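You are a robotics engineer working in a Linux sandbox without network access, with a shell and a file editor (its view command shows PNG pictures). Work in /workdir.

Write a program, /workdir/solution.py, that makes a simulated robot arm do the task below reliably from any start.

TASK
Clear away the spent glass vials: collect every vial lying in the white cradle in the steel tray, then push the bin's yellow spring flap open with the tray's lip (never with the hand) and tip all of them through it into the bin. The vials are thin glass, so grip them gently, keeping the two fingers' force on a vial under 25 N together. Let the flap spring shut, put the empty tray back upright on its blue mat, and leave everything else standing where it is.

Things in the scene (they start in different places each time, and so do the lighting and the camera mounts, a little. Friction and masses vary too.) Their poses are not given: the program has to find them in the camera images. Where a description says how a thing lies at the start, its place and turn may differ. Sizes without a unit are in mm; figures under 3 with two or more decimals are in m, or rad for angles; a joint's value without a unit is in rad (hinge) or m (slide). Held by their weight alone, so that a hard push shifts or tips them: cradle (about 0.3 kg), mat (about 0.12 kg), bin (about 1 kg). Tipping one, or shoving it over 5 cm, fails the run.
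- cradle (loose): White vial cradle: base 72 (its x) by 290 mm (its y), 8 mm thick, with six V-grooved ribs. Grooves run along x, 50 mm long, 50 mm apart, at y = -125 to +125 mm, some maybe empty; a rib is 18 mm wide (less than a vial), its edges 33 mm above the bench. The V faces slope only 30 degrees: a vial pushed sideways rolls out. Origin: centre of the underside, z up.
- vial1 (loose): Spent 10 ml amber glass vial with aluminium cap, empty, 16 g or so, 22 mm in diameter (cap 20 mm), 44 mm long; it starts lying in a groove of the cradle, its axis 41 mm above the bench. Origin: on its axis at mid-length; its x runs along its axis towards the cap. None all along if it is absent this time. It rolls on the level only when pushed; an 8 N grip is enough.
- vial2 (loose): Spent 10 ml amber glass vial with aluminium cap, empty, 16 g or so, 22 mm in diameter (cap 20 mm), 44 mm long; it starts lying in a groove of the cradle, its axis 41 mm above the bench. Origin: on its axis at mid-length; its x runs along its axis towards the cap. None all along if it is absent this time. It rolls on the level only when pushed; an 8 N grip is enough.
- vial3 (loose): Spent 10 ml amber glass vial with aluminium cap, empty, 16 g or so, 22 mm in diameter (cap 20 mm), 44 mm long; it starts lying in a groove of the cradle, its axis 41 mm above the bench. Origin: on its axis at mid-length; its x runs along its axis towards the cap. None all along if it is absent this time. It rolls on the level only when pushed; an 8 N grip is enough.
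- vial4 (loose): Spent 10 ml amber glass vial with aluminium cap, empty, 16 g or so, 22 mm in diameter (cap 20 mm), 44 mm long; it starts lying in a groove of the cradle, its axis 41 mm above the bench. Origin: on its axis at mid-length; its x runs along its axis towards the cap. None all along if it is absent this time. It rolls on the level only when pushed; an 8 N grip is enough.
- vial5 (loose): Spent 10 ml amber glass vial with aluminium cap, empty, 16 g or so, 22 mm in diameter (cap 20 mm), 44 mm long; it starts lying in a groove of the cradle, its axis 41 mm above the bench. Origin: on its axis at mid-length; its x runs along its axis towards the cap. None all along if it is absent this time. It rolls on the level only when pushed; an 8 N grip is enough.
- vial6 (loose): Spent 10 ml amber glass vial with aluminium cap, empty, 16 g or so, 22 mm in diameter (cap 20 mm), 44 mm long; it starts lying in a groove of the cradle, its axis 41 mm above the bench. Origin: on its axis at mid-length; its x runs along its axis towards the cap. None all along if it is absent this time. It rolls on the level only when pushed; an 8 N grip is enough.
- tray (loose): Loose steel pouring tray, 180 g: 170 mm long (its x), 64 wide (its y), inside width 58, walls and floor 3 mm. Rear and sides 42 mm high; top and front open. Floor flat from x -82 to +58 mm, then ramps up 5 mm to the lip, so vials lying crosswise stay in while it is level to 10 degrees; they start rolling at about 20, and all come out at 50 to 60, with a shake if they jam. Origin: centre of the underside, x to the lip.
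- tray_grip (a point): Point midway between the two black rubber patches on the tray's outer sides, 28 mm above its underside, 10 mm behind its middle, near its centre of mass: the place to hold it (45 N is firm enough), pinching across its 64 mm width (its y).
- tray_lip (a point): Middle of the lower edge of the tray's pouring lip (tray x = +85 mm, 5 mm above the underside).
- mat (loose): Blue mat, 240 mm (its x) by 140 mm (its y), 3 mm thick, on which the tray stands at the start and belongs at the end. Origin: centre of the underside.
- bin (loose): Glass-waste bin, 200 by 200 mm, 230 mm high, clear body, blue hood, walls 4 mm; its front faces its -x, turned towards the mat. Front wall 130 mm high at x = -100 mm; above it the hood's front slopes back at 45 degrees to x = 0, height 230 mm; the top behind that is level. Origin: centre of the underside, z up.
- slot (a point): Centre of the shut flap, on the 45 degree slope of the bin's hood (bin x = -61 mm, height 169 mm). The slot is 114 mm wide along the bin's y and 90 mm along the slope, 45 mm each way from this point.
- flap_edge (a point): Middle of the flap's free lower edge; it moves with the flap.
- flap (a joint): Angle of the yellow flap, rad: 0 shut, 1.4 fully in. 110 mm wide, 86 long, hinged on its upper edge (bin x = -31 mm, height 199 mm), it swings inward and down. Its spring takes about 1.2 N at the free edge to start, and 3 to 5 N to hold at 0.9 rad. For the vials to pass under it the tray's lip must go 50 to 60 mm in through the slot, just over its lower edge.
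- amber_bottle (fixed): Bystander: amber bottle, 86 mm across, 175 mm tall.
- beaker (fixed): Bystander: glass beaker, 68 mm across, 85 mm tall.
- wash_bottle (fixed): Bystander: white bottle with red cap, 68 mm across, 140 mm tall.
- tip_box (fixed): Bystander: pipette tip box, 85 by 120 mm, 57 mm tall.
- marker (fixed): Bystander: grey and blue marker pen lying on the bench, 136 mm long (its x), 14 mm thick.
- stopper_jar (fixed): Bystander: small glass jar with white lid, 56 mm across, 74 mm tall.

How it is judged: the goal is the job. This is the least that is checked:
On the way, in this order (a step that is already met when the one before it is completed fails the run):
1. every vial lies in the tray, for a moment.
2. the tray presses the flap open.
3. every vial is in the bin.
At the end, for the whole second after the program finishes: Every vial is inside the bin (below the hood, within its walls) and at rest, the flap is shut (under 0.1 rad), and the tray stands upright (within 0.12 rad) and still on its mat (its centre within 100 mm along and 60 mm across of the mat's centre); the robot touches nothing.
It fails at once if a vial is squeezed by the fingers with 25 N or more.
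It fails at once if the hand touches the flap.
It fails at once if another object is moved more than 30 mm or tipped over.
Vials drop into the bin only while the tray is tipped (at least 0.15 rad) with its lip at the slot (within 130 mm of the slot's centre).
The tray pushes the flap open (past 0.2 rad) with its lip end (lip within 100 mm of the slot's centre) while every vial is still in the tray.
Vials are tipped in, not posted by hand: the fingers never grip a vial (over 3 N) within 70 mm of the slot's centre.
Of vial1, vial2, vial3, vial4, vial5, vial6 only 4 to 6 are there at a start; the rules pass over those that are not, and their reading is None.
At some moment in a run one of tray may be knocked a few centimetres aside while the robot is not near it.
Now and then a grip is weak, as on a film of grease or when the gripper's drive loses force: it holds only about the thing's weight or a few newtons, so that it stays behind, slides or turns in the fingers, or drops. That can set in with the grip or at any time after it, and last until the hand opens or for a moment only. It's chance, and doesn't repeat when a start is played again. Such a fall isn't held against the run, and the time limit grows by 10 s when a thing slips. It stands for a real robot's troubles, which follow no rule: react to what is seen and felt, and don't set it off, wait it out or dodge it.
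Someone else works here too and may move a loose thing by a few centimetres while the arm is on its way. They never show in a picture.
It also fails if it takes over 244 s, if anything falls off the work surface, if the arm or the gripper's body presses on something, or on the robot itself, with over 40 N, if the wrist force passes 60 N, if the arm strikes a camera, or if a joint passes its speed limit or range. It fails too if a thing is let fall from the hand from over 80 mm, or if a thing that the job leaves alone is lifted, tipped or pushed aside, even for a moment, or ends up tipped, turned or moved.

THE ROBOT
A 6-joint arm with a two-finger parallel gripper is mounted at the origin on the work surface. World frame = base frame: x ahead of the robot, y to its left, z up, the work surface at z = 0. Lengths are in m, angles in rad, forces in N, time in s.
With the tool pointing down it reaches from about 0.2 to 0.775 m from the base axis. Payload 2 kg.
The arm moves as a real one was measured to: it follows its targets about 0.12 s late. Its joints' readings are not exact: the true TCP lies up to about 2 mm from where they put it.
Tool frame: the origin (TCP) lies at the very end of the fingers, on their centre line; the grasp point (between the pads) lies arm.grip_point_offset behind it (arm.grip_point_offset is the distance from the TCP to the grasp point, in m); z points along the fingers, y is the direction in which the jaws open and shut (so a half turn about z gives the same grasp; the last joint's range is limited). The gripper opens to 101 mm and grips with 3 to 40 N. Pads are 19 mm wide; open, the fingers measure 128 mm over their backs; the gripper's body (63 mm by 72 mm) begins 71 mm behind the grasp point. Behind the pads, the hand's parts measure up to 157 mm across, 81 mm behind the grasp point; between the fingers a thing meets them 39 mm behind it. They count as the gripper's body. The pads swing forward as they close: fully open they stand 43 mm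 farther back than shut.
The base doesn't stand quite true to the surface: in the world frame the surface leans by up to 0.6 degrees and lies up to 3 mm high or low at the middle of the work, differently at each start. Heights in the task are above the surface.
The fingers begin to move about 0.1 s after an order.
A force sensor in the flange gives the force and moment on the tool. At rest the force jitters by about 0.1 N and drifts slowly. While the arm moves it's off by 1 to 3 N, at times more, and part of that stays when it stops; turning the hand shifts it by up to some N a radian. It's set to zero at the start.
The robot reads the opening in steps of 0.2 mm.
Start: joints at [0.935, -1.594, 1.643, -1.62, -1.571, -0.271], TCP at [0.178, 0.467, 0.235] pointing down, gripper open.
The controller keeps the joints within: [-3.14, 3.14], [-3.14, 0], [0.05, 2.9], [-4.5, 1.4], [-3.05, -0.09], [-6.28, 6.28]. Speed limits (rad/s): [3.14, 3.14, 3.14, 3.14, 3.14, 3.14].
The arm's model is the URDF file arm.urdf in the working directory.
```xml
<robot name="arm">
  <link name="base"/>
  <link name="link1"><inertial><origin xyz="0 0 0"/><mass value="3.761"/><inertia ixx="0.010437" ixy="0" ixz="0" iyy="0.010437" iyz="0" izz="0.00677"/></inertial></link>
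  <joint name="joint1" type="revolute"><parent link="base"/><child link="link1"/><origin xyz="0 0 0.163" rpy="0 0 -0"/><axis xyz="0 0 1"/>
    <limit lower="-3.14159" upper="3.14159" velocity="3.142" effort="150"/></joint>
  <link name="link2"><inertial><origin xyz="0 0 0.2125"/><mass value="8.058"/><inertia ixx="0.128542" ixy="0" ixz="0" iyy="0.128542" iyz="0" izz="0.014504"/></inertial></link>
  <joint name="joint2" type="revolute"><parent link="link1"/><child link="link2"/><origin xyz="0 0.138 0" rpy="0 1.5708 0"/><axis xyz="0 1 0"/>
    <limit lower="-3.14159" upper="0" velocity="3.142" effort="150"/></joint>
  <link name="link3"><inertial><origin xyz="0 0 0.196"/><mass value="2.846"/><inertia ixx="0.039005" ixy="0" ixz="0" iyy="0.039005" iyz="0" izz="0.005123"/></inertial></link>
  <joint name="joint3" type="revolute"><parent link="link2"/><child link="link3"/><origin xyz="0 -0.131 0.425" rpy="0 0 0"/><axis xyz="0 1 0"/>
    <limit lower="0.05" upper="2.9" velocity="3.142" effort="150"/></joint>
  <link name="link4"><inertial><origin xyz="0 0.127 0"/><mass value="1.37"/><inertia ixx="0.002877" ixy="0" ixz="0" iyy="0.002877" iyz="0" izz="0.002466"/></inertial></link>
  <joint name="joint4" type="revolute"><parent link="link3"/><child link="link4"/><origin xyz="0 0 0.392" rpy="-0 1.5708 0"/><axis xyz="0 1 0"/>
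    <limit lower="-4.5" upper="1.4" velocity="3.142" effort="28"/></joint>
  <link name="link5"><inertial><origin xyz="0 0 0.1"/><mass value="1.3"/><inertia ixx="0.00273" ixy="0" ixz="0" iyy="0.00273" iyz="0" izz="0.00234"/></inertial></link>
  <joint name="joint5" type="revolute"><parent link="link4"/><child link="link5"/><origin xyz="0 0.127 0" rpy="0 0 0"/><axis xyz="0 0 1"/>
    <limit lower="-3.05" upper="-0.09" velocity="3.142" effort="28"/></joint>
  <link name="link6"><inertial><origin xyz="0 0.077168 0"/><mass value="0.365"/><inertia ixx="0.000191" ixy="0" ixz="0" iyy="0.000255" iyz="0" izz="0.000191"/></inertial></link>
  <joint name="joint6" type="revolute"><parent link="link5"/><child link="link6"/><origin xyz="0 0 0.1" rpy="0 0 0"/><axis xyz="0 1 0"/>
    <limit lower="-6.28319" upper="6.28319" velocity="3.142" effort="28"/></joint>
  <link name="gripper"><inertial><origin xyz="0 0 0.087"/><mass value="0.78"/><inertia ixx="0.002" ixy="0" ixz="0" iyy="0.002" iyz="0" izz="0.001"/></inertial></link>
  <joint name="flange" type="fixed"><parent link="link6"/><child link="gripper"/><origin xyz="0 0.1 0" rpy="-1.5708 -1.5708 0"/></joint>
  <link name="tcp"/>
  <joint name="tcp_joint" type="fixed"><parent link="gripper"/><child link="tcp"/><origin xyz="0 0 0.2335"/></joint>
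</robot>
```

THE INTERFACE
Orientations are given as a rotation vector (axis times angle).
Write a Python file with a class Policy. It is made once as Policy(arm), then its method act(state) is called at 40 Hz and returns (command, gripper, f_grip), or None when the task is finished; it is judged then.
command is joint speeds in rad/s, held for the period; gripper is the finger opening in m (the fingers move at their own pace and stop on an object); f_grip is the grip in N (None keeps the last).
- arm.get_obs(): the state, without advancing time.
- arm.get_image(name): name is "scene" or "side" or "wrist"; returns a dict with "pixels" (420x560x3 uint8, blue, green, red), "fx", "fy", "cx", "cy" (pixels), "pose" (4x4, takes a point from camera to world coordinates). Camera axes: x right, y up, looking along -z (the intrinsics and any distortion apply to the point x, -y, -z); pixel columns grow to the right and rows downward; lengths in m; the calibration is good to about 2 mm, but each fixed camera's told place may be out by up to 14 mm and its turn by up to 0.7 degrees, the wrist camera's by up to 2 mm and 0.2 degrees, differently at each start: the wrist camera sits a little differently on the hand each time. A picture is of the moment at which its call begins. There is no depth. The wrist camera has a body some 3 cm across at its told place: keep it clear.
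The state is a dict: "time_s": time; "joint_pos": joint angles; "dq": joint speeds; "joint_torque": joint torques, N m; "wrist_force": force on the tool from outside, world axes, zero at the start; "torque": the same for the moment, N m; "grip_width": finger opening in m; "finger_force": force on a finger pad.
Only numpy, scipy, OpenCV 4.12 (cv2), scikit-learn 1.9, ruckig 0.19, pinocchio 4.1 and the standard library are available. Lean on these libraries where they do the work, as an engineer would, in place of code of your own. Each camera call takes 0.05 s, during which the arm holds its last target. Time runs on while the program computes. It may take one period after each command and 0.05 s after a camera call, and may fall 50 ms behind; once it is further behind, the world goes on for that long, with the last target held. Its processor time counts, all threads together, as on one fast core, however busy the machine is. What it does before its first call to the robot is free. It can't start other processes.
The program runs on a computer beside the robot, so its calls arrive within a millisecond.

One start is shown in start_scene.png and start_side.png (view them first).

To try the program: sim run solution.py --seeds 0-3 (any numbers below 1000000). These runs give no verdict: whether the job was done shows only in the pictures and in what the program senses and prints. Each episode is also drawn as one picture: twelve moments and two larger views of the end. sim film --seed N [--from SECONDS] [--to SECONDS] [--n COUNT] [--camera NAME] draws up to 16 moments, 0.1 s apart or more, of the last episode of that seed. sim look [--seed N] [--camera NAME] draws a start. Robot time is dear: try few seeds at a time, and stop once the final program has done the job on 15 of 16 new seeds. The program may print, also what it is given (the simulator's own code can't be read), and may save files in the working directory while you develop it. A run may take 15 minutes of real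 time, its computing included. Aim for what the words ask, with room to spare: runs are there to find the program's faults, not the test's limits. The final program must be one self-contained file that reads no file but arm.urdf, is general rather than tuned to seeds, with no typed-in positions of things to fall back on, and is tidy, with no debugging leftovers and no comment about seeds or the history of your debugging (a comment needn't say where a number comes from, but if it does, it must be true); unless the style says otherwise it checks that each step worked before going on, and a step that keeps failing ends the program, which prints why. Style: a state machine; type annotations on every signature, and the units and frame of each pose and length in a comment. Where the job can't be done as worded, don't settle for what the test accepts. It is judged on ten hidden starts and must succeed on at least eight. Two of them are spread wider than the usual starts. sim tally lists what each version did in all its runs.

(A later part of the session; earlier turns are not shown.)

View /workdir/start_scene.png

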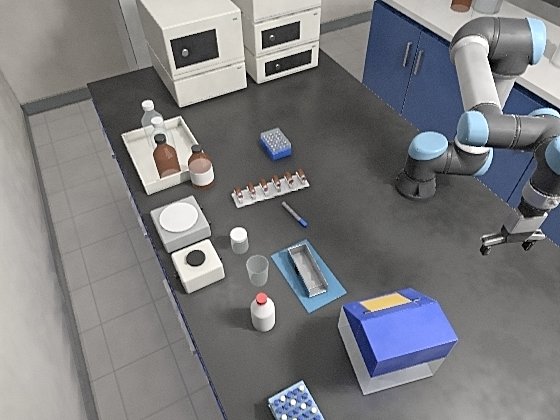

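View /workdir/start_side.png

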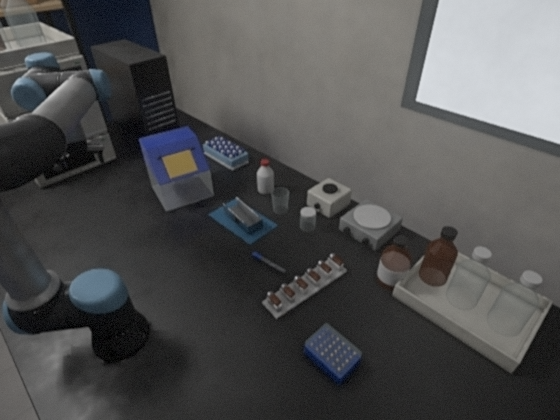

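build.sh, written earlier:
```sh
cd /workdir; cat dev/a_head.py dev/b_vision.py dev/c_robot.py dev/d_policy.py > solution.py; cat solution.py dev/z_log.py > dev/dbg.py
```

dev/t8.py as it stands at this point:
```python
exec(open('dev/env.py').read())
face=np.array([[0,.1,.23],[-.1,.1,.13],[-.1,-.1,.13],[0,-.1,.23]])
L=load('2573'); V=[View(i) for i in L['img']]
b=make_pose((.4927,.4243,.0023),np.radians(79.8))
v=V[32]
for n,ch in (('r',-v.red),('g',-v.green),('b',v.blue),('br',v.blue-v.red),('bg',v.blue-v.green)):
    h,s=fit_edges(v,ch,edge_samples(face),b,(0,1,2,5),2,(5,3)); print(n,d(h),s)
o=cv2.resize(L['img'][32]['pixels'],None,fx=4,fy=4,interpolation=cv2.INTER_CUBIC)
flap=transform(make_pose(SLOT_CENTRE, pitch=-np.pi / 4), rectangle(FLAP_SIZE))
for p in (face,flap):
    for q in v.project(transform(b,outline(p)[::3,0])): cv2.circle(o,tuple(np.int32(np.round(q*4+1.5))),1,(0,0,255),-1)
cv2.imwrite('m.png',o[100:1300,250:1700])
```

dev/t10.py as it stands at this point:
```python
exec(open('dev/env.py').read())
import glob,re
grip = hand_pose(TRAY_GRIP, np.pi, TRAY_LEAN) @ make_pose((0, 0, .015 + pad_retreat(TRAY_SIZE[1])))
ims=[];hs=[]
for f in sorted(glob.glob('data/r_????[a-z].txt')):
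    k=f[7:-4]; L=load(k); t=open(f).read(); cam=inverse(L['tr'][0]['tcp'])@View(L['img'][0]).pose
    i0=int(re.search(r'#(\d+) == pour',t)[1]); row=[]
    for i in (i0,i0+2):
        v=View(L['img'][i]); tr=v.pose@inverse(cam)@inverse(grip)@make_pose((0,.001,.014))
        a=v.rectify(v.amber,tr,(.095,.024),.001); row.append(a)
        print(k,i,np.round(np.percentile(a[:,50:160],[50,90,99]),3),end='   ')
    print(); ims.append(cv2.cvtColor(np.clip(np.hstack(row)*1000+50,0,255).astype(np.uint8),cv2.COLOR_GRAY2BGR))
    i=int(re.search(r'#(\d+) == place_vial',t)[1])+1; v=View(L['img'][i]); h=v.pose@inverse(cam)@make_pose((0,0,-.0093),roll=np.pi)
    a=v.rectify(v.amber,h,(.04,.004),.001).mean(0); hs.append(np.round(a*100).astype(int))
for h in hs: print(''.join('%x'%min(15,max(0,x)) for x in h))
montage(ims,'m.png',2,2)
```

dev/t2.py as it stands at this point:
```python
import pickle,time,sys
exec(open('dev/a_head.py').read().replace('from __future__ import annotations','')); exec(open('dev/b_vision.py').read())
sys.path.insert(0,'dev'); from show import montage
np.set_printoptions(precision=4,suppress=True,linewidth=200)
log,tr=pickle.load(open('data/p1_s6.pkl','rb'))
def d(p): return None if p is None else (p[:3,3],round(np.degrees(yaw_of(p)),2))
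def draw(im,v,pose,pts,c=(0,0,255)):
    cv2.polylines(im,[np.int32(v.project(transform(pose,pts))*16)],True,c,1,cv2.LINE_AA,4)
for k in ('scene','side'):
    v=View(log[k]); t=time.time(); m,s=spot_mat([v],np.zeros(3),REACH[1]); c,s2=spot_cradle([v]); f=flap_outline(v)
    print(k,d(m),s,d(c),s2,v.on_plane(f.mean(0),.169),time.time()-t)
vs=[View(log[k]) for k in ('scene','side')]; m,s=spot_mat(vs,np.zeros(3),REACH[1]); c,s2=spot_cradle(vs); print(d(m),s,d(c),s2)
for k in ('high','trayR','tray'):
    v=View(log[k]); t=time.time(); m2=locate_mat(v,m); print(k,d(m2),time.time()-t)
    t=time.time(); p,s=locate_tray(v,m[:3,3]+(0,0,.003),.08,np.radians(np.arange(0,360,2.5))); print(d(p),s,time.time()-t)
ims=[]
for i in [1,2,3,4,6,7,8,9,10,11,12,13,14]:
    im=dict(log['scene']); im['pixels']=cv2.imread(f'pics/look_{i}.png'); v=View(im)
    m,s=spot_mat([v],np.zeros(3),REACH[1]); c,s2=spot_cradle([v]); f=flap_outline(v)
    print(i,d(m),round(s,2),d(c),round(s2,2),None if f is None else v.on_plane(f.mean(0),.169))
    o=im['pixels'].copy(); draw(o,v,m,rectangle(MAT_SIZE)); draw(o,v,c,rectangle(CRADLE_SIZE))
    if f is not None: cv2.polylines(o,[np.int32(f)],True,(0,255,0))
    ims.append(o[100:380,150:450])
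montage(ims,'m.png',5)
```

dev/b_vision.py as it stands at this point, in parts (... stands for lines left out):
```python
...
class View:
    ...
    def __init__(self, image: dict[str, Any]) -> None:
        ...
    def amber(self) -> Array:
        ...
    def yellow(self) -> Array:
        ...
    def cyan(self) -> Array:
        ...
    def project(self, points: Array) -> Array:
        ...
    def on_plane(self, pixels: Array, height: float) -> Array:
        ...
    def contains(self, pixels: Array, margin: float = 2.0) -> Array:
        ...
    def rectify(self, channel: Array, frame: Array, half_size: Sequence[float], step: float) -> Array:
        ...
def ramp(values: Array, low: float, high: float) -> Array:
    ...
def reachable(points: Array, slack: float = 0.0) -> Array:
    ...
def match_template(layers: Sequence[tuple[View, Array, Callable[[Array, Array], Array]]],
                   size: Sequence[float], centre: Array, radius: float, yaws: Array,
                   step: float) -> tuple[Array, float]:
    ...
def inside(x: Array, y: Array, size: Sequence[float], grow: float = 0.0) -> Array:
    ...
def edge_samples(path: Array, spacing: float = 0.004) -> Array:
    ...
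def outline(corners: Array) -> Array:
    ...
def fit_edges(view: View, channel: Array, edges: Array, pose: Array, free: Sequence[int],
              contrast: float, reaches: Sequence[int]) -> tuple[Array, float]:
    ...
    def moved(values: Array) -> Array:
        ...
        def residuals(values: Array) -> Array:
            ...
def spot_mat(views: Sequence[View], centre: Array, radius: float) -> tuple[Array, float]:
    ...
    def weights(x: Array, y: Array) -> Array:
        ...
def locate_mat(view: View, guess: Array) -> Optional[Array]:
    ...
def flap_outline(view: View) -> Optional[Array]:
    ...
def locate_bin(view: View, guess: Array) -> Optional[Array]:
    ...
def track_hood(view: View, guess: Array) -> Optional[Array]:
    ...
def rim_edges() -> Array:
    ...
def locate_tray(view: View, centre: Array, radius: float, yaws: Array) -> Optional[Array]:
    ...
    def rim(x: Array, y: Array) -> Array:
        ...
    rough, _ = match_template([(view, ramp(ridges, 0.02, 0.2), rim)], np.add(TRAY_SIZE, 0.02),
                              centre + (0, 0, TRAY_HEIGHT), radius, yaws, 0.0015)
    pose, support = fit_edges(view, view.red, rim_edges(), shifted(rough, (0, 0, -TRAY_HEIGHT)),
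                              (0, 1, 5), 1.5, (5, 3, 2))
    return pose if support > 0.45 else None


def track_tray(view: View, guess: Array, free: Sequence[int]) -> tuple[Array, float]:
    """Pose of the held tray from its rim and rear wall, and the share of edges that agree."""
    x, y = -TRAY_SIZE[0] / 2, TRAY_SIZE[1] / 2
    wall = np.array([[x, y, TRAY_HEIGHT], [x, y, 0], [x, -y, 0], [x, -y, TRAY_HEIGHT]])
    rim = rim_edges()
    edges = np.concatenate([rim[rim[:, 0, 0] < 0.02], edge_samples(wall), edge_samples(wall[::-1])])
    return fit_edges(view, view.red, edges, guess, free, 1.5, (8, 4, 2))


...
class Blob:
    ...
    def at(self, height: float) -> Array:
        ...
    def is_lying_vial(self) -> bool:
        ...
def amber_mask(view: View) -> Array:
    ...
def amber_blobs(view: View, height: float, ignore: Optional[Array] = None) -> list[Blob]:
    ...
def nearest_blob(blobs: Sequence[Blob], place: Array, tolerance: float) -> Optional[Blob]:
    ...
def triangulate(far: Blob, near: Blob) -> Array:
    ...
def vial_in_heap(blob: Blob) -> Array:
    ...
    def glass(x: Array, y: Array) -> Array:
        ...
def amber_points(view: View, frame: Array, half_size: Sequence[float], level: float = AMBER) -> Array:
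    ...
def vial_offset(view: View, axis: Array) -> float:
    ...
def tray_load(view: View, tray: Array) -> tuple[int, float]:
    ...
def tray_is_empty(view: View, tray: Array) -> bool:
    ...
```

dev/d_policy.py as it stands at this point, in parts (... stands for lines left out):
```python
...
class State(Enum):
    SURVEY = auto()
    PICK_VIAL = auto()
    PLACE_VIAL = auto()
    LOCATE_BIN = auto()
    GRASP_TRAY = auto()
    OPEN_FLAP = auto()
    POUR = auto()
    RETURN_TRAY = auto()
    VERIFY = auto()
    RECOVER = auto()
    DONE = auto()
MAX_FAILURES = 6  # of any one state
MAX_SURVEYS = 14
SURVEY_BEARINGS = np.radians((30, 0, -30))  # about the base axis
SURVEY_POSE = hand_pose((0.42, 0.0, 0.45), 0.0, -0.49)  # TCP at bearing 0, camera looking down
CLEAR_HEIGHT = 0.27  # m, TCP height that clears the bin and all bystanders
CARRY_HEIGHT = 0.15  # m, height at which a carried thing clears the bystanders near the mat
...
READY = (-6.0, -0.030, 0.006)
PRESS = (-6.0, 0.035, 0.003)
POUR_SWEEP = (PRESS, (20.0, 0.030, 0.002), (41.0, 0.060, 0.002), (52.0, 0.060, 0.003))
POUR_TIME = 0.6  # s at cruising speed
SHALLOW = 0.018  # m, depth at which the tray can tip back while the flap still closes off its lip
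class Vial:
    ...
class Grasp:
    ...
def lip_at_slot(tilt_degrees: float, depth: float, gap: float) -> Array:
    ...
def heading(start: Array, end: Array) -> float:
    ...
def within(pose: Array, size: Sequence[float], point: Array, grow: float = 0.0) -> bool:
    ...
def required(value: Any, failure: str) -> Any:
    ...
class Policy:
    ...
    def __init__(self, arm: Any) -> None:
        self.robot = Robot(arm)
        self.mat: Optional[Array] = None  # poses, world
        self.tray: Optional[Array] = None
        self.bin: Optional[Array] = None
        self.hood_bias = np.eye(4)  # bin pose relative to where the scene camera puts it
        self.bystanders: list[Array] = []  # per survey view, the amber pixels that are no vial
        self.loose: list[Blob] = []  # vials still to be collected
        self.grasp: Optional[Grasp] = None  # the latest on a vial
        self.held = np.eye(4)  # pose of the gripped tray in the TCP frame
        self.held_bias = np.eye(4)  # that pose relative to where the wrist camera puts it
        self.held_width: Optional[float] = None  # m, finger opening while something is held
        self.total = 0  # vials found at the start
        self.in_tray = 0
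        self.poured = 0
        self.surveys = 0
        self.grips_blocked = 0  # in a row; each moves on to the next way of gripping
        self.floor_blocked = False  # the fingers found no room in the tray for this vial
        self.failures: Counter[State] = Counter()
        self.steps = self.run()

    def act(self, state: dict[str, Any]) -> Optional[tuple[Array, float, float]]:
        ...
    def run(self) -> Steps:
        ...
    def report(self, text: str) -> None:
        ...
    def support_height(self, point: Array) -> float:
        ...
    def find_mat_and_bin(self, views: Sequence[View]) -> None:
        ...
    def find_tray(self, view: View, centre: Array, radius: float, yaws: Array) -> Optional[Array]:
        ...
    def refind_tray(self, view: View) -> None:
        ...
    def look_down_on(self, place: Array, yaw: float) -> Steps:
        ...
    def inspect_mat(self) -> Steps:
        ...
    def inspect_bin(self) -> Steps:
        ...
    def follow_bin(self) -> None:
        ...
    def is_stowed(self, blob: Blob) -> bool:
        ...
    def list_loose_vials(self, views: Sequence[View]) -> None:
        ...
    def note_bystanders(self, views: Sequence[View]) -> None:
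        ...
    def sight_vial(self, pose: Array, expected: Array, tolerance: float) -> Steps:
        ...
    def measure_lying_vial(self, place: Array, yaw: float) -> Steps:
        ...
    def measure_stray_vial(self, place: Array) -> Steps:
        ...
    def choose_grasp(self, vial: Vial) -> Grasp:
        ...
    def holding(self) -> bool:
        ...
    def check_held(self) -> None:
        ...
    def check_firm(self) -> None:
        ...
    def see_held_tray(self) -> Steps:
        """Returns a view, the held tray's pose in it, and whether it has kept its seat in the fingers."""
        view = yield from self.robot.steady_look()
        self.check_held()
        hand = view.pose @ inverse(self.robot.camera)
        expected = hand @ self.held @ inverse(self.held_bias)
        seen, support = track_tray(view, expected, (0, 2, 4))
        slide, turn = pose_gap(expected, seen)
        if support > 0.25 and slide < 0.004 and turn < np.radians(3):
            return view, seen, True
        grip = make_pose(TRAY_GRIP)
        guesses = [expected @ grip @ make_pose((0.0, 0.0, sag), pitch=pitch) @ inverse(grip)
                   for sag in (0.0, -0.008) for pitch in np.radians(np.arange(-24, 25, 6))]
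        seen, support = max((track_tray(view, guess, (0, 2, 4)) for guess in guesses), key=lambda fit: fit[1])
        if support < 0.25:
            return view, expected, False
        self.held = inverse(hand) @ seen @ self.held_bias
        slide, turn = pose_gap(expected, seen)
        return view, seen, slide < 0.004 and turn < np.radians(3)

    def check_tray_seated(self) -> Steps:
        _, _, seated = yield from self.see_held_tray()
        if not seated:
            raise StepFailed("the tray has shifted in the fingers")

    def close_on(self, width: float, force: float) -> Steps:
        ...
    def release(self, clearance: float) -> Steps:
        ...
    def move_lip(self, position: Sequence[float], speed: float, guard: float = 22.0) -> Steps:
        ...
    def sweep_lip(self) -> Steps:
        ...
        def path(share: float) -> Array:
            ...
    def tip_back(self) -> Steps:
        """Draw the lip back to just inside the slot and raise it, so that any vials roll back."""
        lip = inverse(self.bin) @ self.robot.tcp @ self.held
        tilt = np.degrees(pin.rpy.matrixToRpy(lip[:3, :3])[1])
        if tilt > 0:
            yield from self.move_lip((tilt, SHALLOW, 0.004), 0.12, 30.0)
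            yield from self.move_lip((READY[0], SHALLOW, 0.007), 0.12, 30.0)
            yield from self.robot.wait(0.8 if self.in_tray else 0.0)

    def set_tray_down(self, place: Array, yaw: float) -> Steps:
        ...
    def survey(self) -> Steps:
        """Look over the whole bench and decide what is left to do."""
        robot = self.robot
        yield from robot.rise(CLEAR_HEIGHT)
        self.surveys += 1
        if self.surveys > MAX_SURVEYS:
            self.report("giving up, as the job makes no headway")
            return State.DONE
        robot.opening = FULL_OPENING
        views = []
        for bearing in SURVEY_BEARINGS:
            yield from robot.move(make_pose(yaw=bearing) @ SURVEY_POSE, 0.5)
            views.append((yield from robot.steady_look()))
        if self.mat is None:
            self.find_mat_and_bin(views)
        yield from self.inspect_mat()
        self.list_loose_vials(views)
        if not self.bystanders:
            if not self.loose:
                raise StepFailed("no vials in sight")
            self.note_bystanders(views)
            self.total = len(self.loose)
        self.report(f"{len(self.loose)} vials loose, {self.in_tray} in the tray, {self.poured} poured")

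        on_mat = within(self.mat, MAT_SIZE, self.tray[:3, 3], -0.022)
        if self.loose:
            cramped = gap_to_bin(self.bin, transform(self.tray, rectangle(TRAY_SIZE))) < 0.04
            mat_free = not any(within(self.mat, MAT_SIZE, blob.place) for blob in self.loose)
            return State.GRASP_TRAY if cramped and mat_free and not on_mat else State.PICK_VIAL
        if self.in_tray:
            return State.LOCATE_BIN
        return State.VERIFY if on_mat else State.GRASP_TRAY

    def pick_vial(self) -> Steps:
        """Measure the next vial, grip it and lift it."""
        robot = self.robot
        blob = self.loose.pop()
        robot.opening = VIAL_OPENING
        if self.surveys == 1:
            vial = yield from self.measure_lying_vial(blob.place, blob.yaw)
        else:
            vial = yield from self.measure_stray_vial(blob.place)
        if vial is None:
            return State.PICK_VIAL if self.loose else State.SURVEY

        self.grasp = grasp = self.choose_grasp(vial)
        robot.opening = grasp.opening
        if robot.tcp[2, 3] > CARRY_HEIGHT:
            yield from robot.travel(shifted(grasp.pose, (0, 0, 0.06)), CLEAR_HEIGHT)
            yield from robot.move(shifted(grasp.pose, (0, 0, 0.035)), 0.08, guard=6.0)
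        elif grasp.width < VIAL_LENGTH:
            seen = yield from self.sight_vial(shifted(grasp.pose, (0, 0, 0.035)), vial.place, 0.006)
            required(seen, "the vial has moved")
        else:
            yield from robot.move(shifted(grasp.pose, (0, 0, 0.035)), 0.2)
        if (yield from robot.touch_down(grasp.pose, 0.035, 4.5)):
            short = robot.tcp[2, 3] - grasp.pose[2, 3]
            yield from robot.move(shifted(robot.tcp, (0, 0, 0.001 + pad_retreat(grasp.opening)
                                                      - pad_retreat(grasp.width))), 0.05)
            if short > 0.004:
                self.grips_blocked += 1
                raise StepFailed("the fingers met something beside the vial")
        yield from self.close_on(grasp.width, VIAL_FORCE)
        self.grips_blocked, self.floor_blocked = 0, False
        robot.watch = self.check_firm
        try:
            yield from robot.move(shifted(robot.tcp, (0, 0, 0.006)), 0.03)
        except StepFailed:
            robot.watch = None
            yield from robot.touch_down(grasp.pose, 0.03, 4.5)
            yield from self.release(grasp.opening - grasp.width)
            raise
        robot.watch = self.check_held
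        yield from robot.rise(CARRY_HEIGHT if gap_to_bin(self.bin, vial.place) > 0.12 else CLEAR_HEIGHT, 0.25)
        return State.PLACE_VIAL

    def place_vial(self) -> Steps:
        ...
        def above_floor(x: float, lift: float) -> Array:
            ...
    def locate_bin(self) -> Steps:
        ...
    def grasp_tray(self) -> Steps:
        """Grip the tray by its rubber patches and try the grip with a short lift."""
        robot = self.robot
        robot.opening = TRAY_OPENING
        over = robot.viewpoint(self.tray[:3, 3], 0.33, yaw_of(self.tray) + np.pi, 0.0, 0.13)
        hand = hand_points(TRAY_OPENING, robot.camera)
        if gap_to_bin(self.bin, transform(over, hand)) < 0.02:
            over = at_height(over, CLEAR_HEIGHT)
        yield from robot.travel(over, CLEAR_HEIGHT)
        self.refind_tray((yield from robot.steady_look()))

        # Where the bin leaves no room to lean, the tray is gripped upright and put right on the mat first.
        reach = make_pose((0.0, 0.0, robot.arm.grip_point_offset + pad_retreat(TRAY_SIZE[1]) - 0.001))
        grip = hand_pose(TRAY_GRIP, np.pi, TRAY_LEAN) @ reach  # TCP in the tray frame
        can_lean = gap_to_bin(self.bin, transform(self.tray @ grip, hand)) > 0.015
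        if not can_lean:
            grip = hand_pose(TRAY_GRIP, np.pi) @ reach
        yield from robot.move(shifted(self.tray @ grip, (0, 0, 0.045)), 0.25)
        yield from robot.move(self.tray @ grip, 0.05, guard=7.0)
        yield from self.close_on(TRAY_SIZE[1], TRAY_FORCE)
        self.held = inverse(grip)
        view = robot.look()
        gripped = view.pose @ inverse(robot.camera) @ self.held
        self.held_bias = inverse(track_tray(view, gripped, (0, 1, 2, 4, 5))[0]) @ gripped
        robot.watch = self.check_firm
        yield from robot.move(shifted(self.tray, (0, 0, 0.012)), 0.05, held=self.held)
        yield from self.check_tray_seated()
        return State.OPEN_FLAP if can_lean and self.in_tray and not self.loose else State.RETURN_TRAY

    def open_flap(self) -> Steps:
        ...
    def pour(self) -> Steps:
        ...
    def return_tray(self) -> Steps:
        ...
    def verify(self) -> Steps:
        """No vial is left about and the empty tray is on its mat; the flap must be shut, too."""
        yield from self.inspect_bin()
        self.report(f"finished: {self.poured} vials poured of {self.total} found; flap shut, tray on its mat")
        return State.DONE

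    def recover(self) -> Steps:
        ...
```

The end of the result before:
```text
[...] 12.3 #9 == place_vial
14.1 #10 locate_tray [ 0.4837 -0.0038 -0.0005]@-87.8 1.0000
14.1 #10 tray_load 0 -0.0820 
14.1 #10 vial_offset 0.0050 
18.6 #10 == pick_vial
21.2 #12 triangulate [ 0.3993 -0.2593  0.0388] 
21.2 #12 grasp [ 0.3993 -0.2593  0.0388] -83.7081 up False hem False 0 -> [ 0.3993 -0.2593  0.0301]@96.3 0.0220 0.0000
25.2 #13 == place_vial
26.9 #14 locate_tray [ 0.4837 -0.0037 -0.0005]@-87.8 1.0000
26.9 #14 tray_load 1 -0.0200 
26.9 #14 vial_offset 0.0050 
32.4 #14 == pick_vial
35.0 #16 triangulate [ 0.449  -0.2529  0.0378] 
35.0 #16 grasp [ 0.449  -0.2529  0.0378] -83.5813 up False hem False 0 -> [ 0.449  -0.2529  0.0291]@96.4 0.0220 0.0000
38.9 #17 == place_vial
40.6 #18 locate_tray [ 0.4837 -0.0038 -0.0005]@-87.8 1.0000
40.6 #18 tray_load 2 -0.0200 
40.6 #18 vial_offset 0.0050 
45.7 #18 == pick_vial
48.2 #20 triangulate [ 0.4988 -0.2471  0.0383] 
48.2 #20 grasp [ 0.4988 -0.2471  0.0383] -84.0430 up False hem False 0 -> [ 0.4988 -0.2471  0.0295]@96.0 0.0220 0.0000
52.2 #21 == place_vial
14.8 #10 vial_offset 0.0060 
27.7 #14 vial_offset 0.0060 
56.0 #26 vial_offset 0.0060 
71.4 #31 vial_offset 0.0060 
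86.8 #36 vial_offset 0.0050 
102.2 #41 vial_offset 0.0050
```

```bash
cd /workdir; cat > dev/t11.py <<'E'
exec(open('dev/env.py').read())
import glob,re
x, y = -TRAY_SIZE[0] / 2, TRAY_SIZE[1] / 2
wall = np.array([[x, y, TRAY_HEIGHT], [x, y, 0], [x, -y, 0], [x, -y, TRAY_HEIGHT]]); rim = rim_edges()
edges = np.concatenate([rim[rim[:, 0, 0] < 0.02], edge_samples(wall), edge_samples(wall[::-1])])
grip = hand_pose(TRAY_GRIP, np.pi, TRAY_LEAN) @ make_pose((0, 0, .015 + pad_retreat(TRAY_SIZE[1])))
G=make_pose(TRAY_GRIP); ims=[]
for f in sorted(glob.glob('data/r_????[a-z].txt')):
    k=f[7:-4]; L=load(k); t=open(f).read(); cam=inverse(L['tr'][0]['tcp'])@View(L['img'][0]).pose
    seg=t.split('== grasp_tray')[-1 if k!='2381a' else 1].split('== survey')[0]
    idx=sorted({int(i) for i in re.findall(r'#(\d+) track_tray',seg)})
    v=View(L['img'][idx[0]]); h=v.pose@inverse(cam); ref=inverse(h)@dbg._fe(v,v.red,edges,h@inverse(grip),(0,1,2,4,5),1.5,(8,4,2))[0]
    out=[]
    for i in idx[1:5]:
        v=View(L['img'][i]); e=v.pose@inverse(cam)@ref
        p,s=dbg._fe(v,v.red,edges,e,(0,2,4),1.5,(2,2)); g=pose_gap(e,p)
        alt=[]
        for off in (make_pose(pitch=.09),make_pose(pitch=-.09),make_pose((0,0,.006)),make_pose((.006,0,0))):
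            e2=e@G@off@inverse(G); p2,s2=dbg._fe(v,v.red,edges,e2,(0,2,4),1.5,(2,2)); alt.append(s2)
        out.append(f"{s:.2f}({g[0]*1e3:.1f},{np.degrees(g[1]):.1f}|{max(alt):.2f})")
        if (k,i) in (('2381a',40),('2435a',44)):
            o=L['img'][i]['pixels'].copy(); ims.append(o.copy())
            for q in v.project(transform(e,edges[:,0])): cv2.circle(o,tuple(np.int32(np.round(q))),0,(0,0,255))
            ims.append(o)
    print(k,*out)
montage(ims,'m.png',2,1.6)
E
python3 dev/t11.py
```

View /workdir/m.png

```text
2367a 0.58(0.2,0.1|0.33) 0.47(0.0,0.0|0.27) 0.54(0.1,0.0|0.33) 0.53(0.1,0.0|0.31)
2381a 0.45(0.4,0.2|0.27) 0.42(0.5,0.3|0.26)
2391a 0.52(0.3,0.2|0.34) 0.51(0.1,0.0|0.29) 0.48(0.2,0.1|0.32) 0.51(0.6,0.9|0.44)
2399a 0.48(0.1,0.0|0.31) 0.48(0.6,0.2|0.33) 0.42(0.3,0.0|0.27) 0.50(0.3,0.1|0.31)
2418a 0.56(0.3,0.1|0.36) 0.38(0.2,0.0|0.26) 0.41(0.3,0.0|0.24) 0.51(0.2,0.3|0.36)
2427a 0.46(0.2,0.2|0.28) 0.45(0.1,0.0|0.31) 0.46(0.1,0.0|0.30) 0.44(0.9,1.1|0.32)
2435a 0.51(0.4,0.1|0.32) 0.44(0.5,0.3|0.25) 0.40(0.4,0.3|0.28) 0.49(2.4,3.2|0.48)
2454a 0.53(0.2,0.1|0.33) 0.42(0.2,0.2|0.28) 0.36(0.2,0.1|0.32) 0.46(0.4,0.1|0.29)
2469a 0.44(0.2,0.1|0.28) 0.50(0.2,0.1|0.25) 0.47(0.3,0.1|0.27) 0.48(1.2,2.5|0.36)
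2509a 0.59(0.3,0.2|0.37) 0.50(0.3,0.0|0.28) 0.39(0.5,0.1|0.23) 0.54(1.2,0.8|0.39)
2539a 0.65(0.1,0.0|0.45) 0.65(0.2,0.1|0.47) 0.64(0.2,0.1|0.43) 0.49(0.7,0.4|0.35)
2539b 0.48(0.1,0.0|0.27) 0.38(0.2,0.2|0.22) 0.35(0.1,0.2|0.26) 0.50(0.7,0.3|0.33)
2547a 0.51(0.3,0.2|0.29) 0.50(0.4,0.0|0.28) 0.42(0.1,0.1|0.31) 0.56(0.1,0.1|0.44)
2556a 0.53(0.5,0.2|0.27) 0.45(0.2,0.0|0.24) 0.39(0.4,0.0|0.25) 0.50(0.7,0.1|0.43)
2561a 0.50(0.2,0.1|0.35) 0.42(0.4,0.0|0.25) 0.39(0.3,0.0|0.28) 0.56(0.5,0.5|0.34)
2620a 0.50(0.0,0.0|0.31) 0.46(0.2,0.1|0.28) 0.41(0.0,0.0|0.25) 0.59(0.1,0.4|0.54)
```

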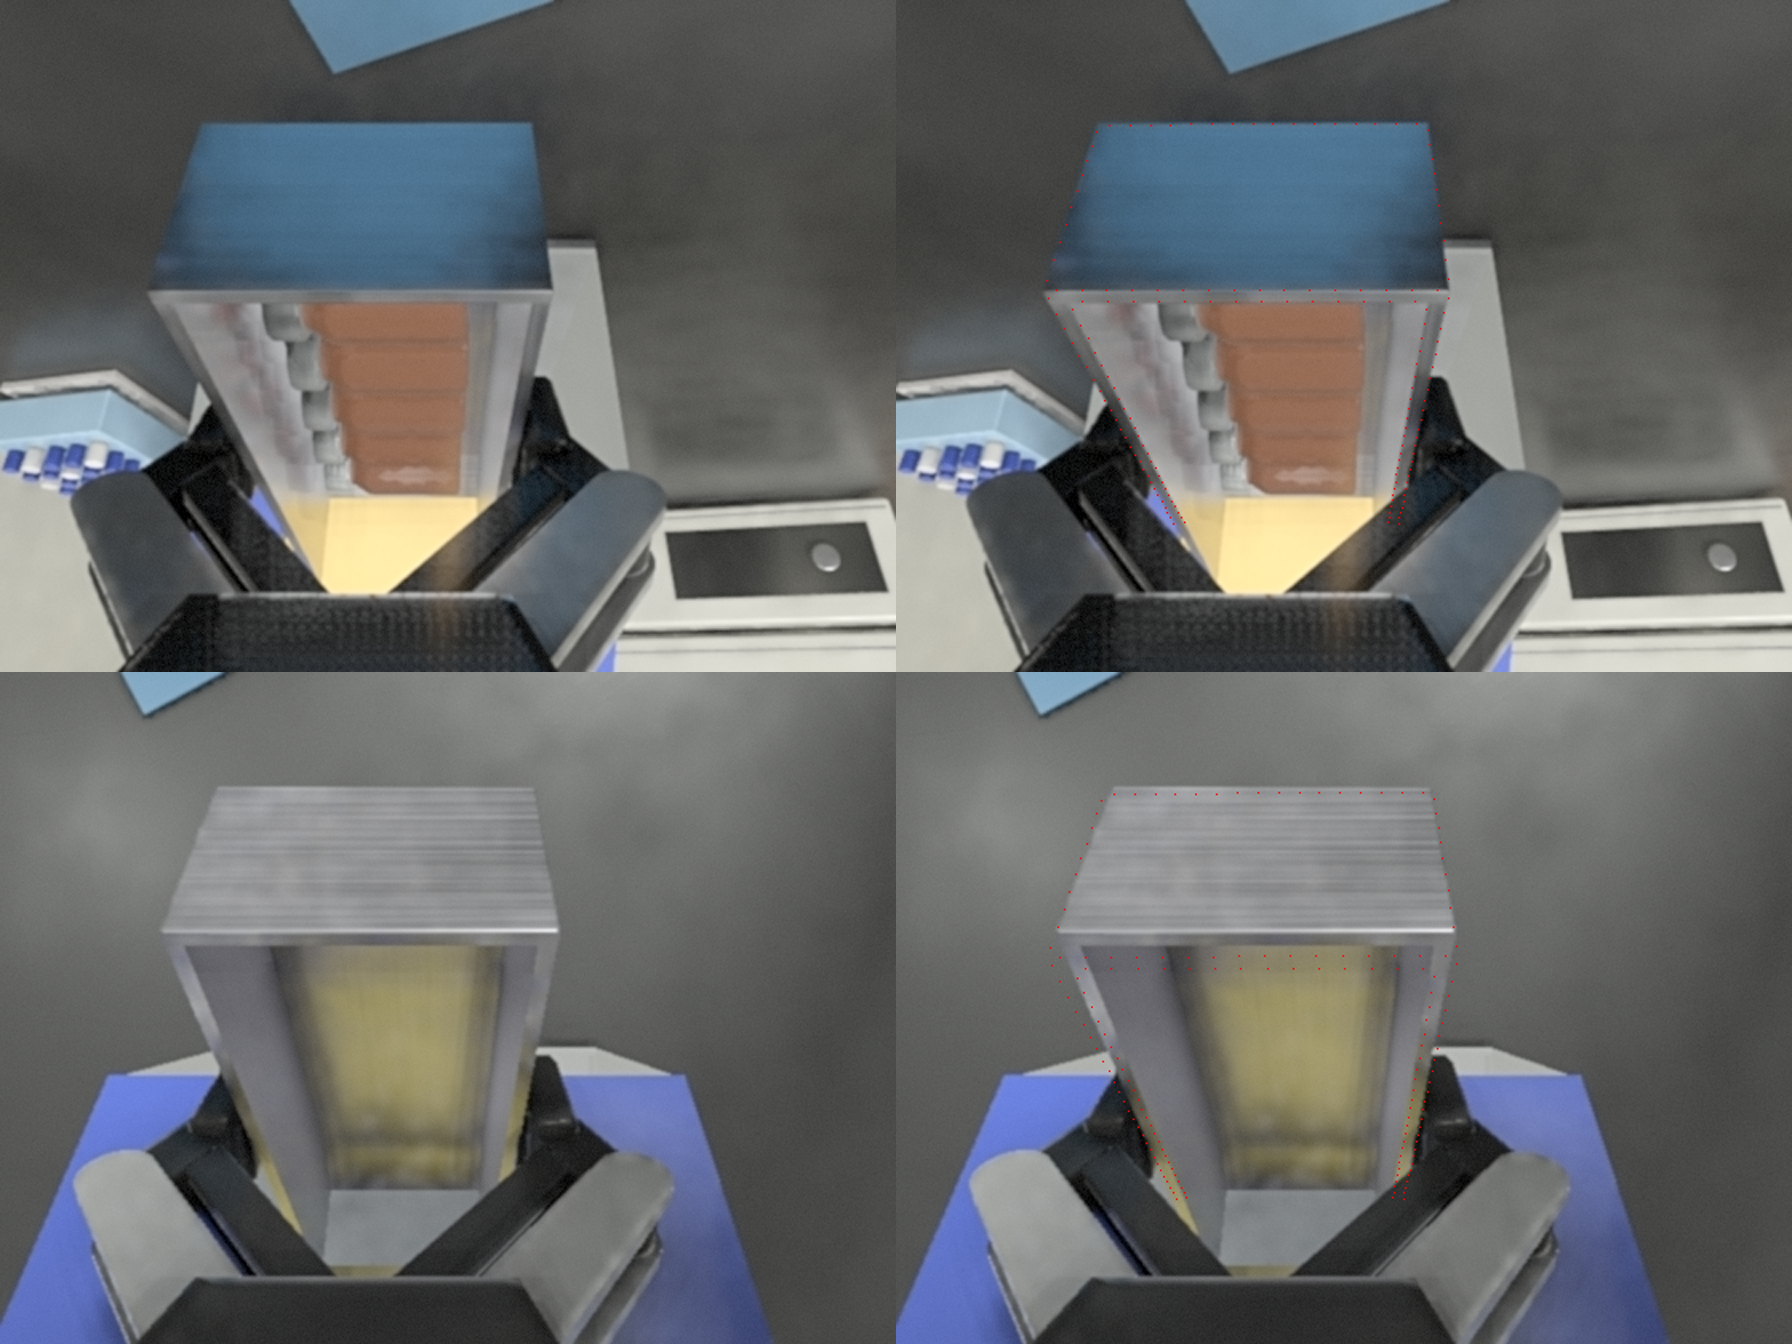

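```bash
cd /workdir; python3 - <<'E'
s=open('dev/b_vision.py').read()
s=s.replace('''def track_tray(view: View, guess: Array, free: Sequence[int]) -> tuple[Array, float]:
    """Pose of the held tray from its rim and rear wall, and the share of edges that agree."""''','''def track_tray(view: View, guess: Array, free: Sequence[int], reaches: Sequence[int]) -> tuple[Array, float]:
    """Pose of the held tray from its rim and rear wall, and the share of edges that agree."""''')
s=s.replace("return fit_edges(view, view.red, edges, guess, free, 1.5, (8, 4, 2))","return fit_edges(view, view.green, edges, guess, free, 1.5, reaches)")
open('dev/b_vision.py','w').write(s)
s=open('dev/d_policy.py').read()
a=s.index("        seen, support = track_tray(view, expected"); b=s.index("    def check_tray_seated")
s=s[:a]+'''        slides = (0, 2, 4)  # between the pads it can only slide in its x and z, and pitch

        def seated(pose: Array) -> bool:
            slide, turn = pose_gap(expected, pose)
            return slide < 0.004 and turn < np.radians(3)

        seen, support = track_tray(view, expected, slides, (2, 2))
        support += 0.04  # the benefit of the doubt
        seen, support = max((seen, support), track_tray(view, expected, slides, (8, 4, 2)), key=lambda fit: fit[1])
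        if support > 0.37 and seated(seen):
            return view, seen, True
        grip = make_pose(TRAY_GRIP)
        guesses = [expected @ grip @ make_pose((0.0, 0.0, sag), pitch=pitch) @ inverse(grip)
                   for sag in (0.0, -0.008) for pitch in np.radians(np.arange(-24, 25, 6))]
        seen, support = max((seen, support), *(track_tray(view, guess, slides, (8, 4, 2)) for guess in guesses),
                            key=lambda fit: fit[1])
        if support < 0.3:
            return view, expected, False
        self.held = inverse(hand) @ seen @ self.held_bias
        return view, seen, seated(seen)

'''+s[b:]
s=s.replace("track_tray(view, gripped, (0, 1, 2, 4, 5))","track_tray(view, gripped, (0, 1, 2, 4, 5), (8, 4, 2))")
s=s.replace('''        """Draw the lip back to just inside the slot and raise it, so that any vials roll back."""
        lip = inverse(self.bin) @ self.robot.tcp @ self.held
        tilt = np.degrees(pin.rpy.matrixToRpy(lip[:3, :3])[1])
        if tilt > 0:
            yield from self.move_lip((tilt, SHALLOW, 0.004), 0.12, 30.0)
            yield from self.move_lip((READY[0], SHALLOW, 0.007), 0.12, 30.0)
            yield from self.robot.wait(0.8 if self.in_tray else 0.0)
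''','''        """Draw the tipped tray back along its length: right out if empty, else so that the vials roll back."""
        tilt = np.degrees(pin.rpy.matrixToRpy((self.robot.tcp @ self.held)[:3, :3])[1])
        if tilt > 0 and self.in_tray:
            yield from self.move_lip((tilt, SHALLOW, 0.004), 0.12, 30.0)
            yield from self.move_lip((READY[0], SHALLOW, 0.007), 0.12, 30.0)
            yield from self.robot.wait(0.8)
        elif tilt > 0:
            yield from self.move_lip((tilt, -0.020, 0.004), 0.15, 30.0)
''')
s=s.replace('''        if self.surveys == 1:
            vial = yield from self.measure_lying_vial(blob.place, blob.yaw)''','''        if blob.is_lying_vial and nearest_blob(self.cradled, blob.at(GROOVE_HEIGHT), 0.010):
            vial = yield from self.measure_lying_vial(blob.at(GROOVE_HEIGHT), blob.yaw)''')
s=s.replace("        self.total = 0  # vials found at the start\n","").replace("        self.loose: list[Blob] = []","        self.cradled: list[Blob] = []  # the vials as first found\n        self.loose: list[Blob] = []")
s=s.replace("self.total = len(self.loose)","self.cradled = list(self.loose)").replace('''f"finished: {self.poured} vials poured of {self.total} found; flap shut, tray on its mat")''','''f"finished: {self.poured} vials poured of {len(self.cradled)} found; flap shut, tray on its mat")''')
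open('dev/d_policy.py','w').write(s)
E
sh dev/build.sh
cat > dev/inj1.py <<'E'
# fault injection: let go of chosen vials part-way through the carry
_pv=Policy.place_vial; _n=[0]; _drop=[None]
def _p(self):
    _n[0]+=1
    d={1:0.05,3:0.45,5:0.75}.get(_n[0])
    if d is not None: _drop[0]=_L['t']+d
    return (yield from _pv(self))
Policy.place_vial=_p
_a2=Policy.act
def _a3(self,st):
    if _drop[0] and st['time_s']>=_drop[0]: self.robot.opening=0.032; _drop[0]=None
    return _a2(self,st)
Policy.act=_a3
E
cat dev/dbg.py dev/inj1.py > dev/dbg1.py; time sim run dev/dbg1.py --seeds 8-9 | grep -v drawn
```

```text
seed 8: stopped at 24.54 s: the force at the wrist passed 60 N (24.54 s, 0.32 s of it while the program computed)
  peaks (forces smoothed over 0.04 s; joint_speed as a share of its limit): {'wrist_N': 77.14, 'joint_speed': 0.72}; upsets: ['tray knocked at 23.8 s']
  printed:
    [  5.5 s] 4 vials loose, 0 in the tray, 0 poured
    [ 12.8 s] PLACE_VIAL failed: the thing slipped out of the fingers
    [ 19.5 s] 4 vials loose, 0 in the tray, 0 poured
seed 9: ran (164.09 s, 1.64 s of it while the program computed)
  peaks (forces smoothed over 0.04 s; joint_speed as a share of its limit): {'wrist_N': 10.09, 'joint_speed': 0.74}; upsets: ['tray knocked at 40.0 s']
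  printed:
    [  5.7 s] 5 vials loose, 0 in the tray, 0 poured
    [ 13.0 s] PLACE_VIAL failed: the thing slipped out of the fingers
    [ 19.9 s] 4 vials loose, 0 in the tray, 0 poured
    [ 40.8 s] PLACE_VIAL failed: the thing slipped out of the fingers
    [ 47.0 s] 3 vials loose, 1 in the tray, 0 poured
    [ 69.3 s] PLACE_VIAL failed: the thing slipped out of the fingers
    [ 75.3 s] 2 vials loose, 2 in the tray, 0 poured
    [ 82.1 s] PICK_VIAL failed: the grip has gone weak
    [ 88.7 s] 2 vials loose, 2 in the tray, 0 poured
    [108.5 s] PICK_VIAL failed: the grip has gone weak
    [115.5 s] 1 vials loose, 3 in the tray, 0 poured
    [135.1 s] 0 vials loose, 4 in the tray, 0 poured
    [160.5 s] 0 vials loose, 0 in the tray, 4 poured
    [162.4 s] finished: 4 vials poured of 5 found; flap shut, tray on its mat
    saved 2427b
2 run

real	8m27.122s
user	0m0.071s
sys	0m0.009s
```

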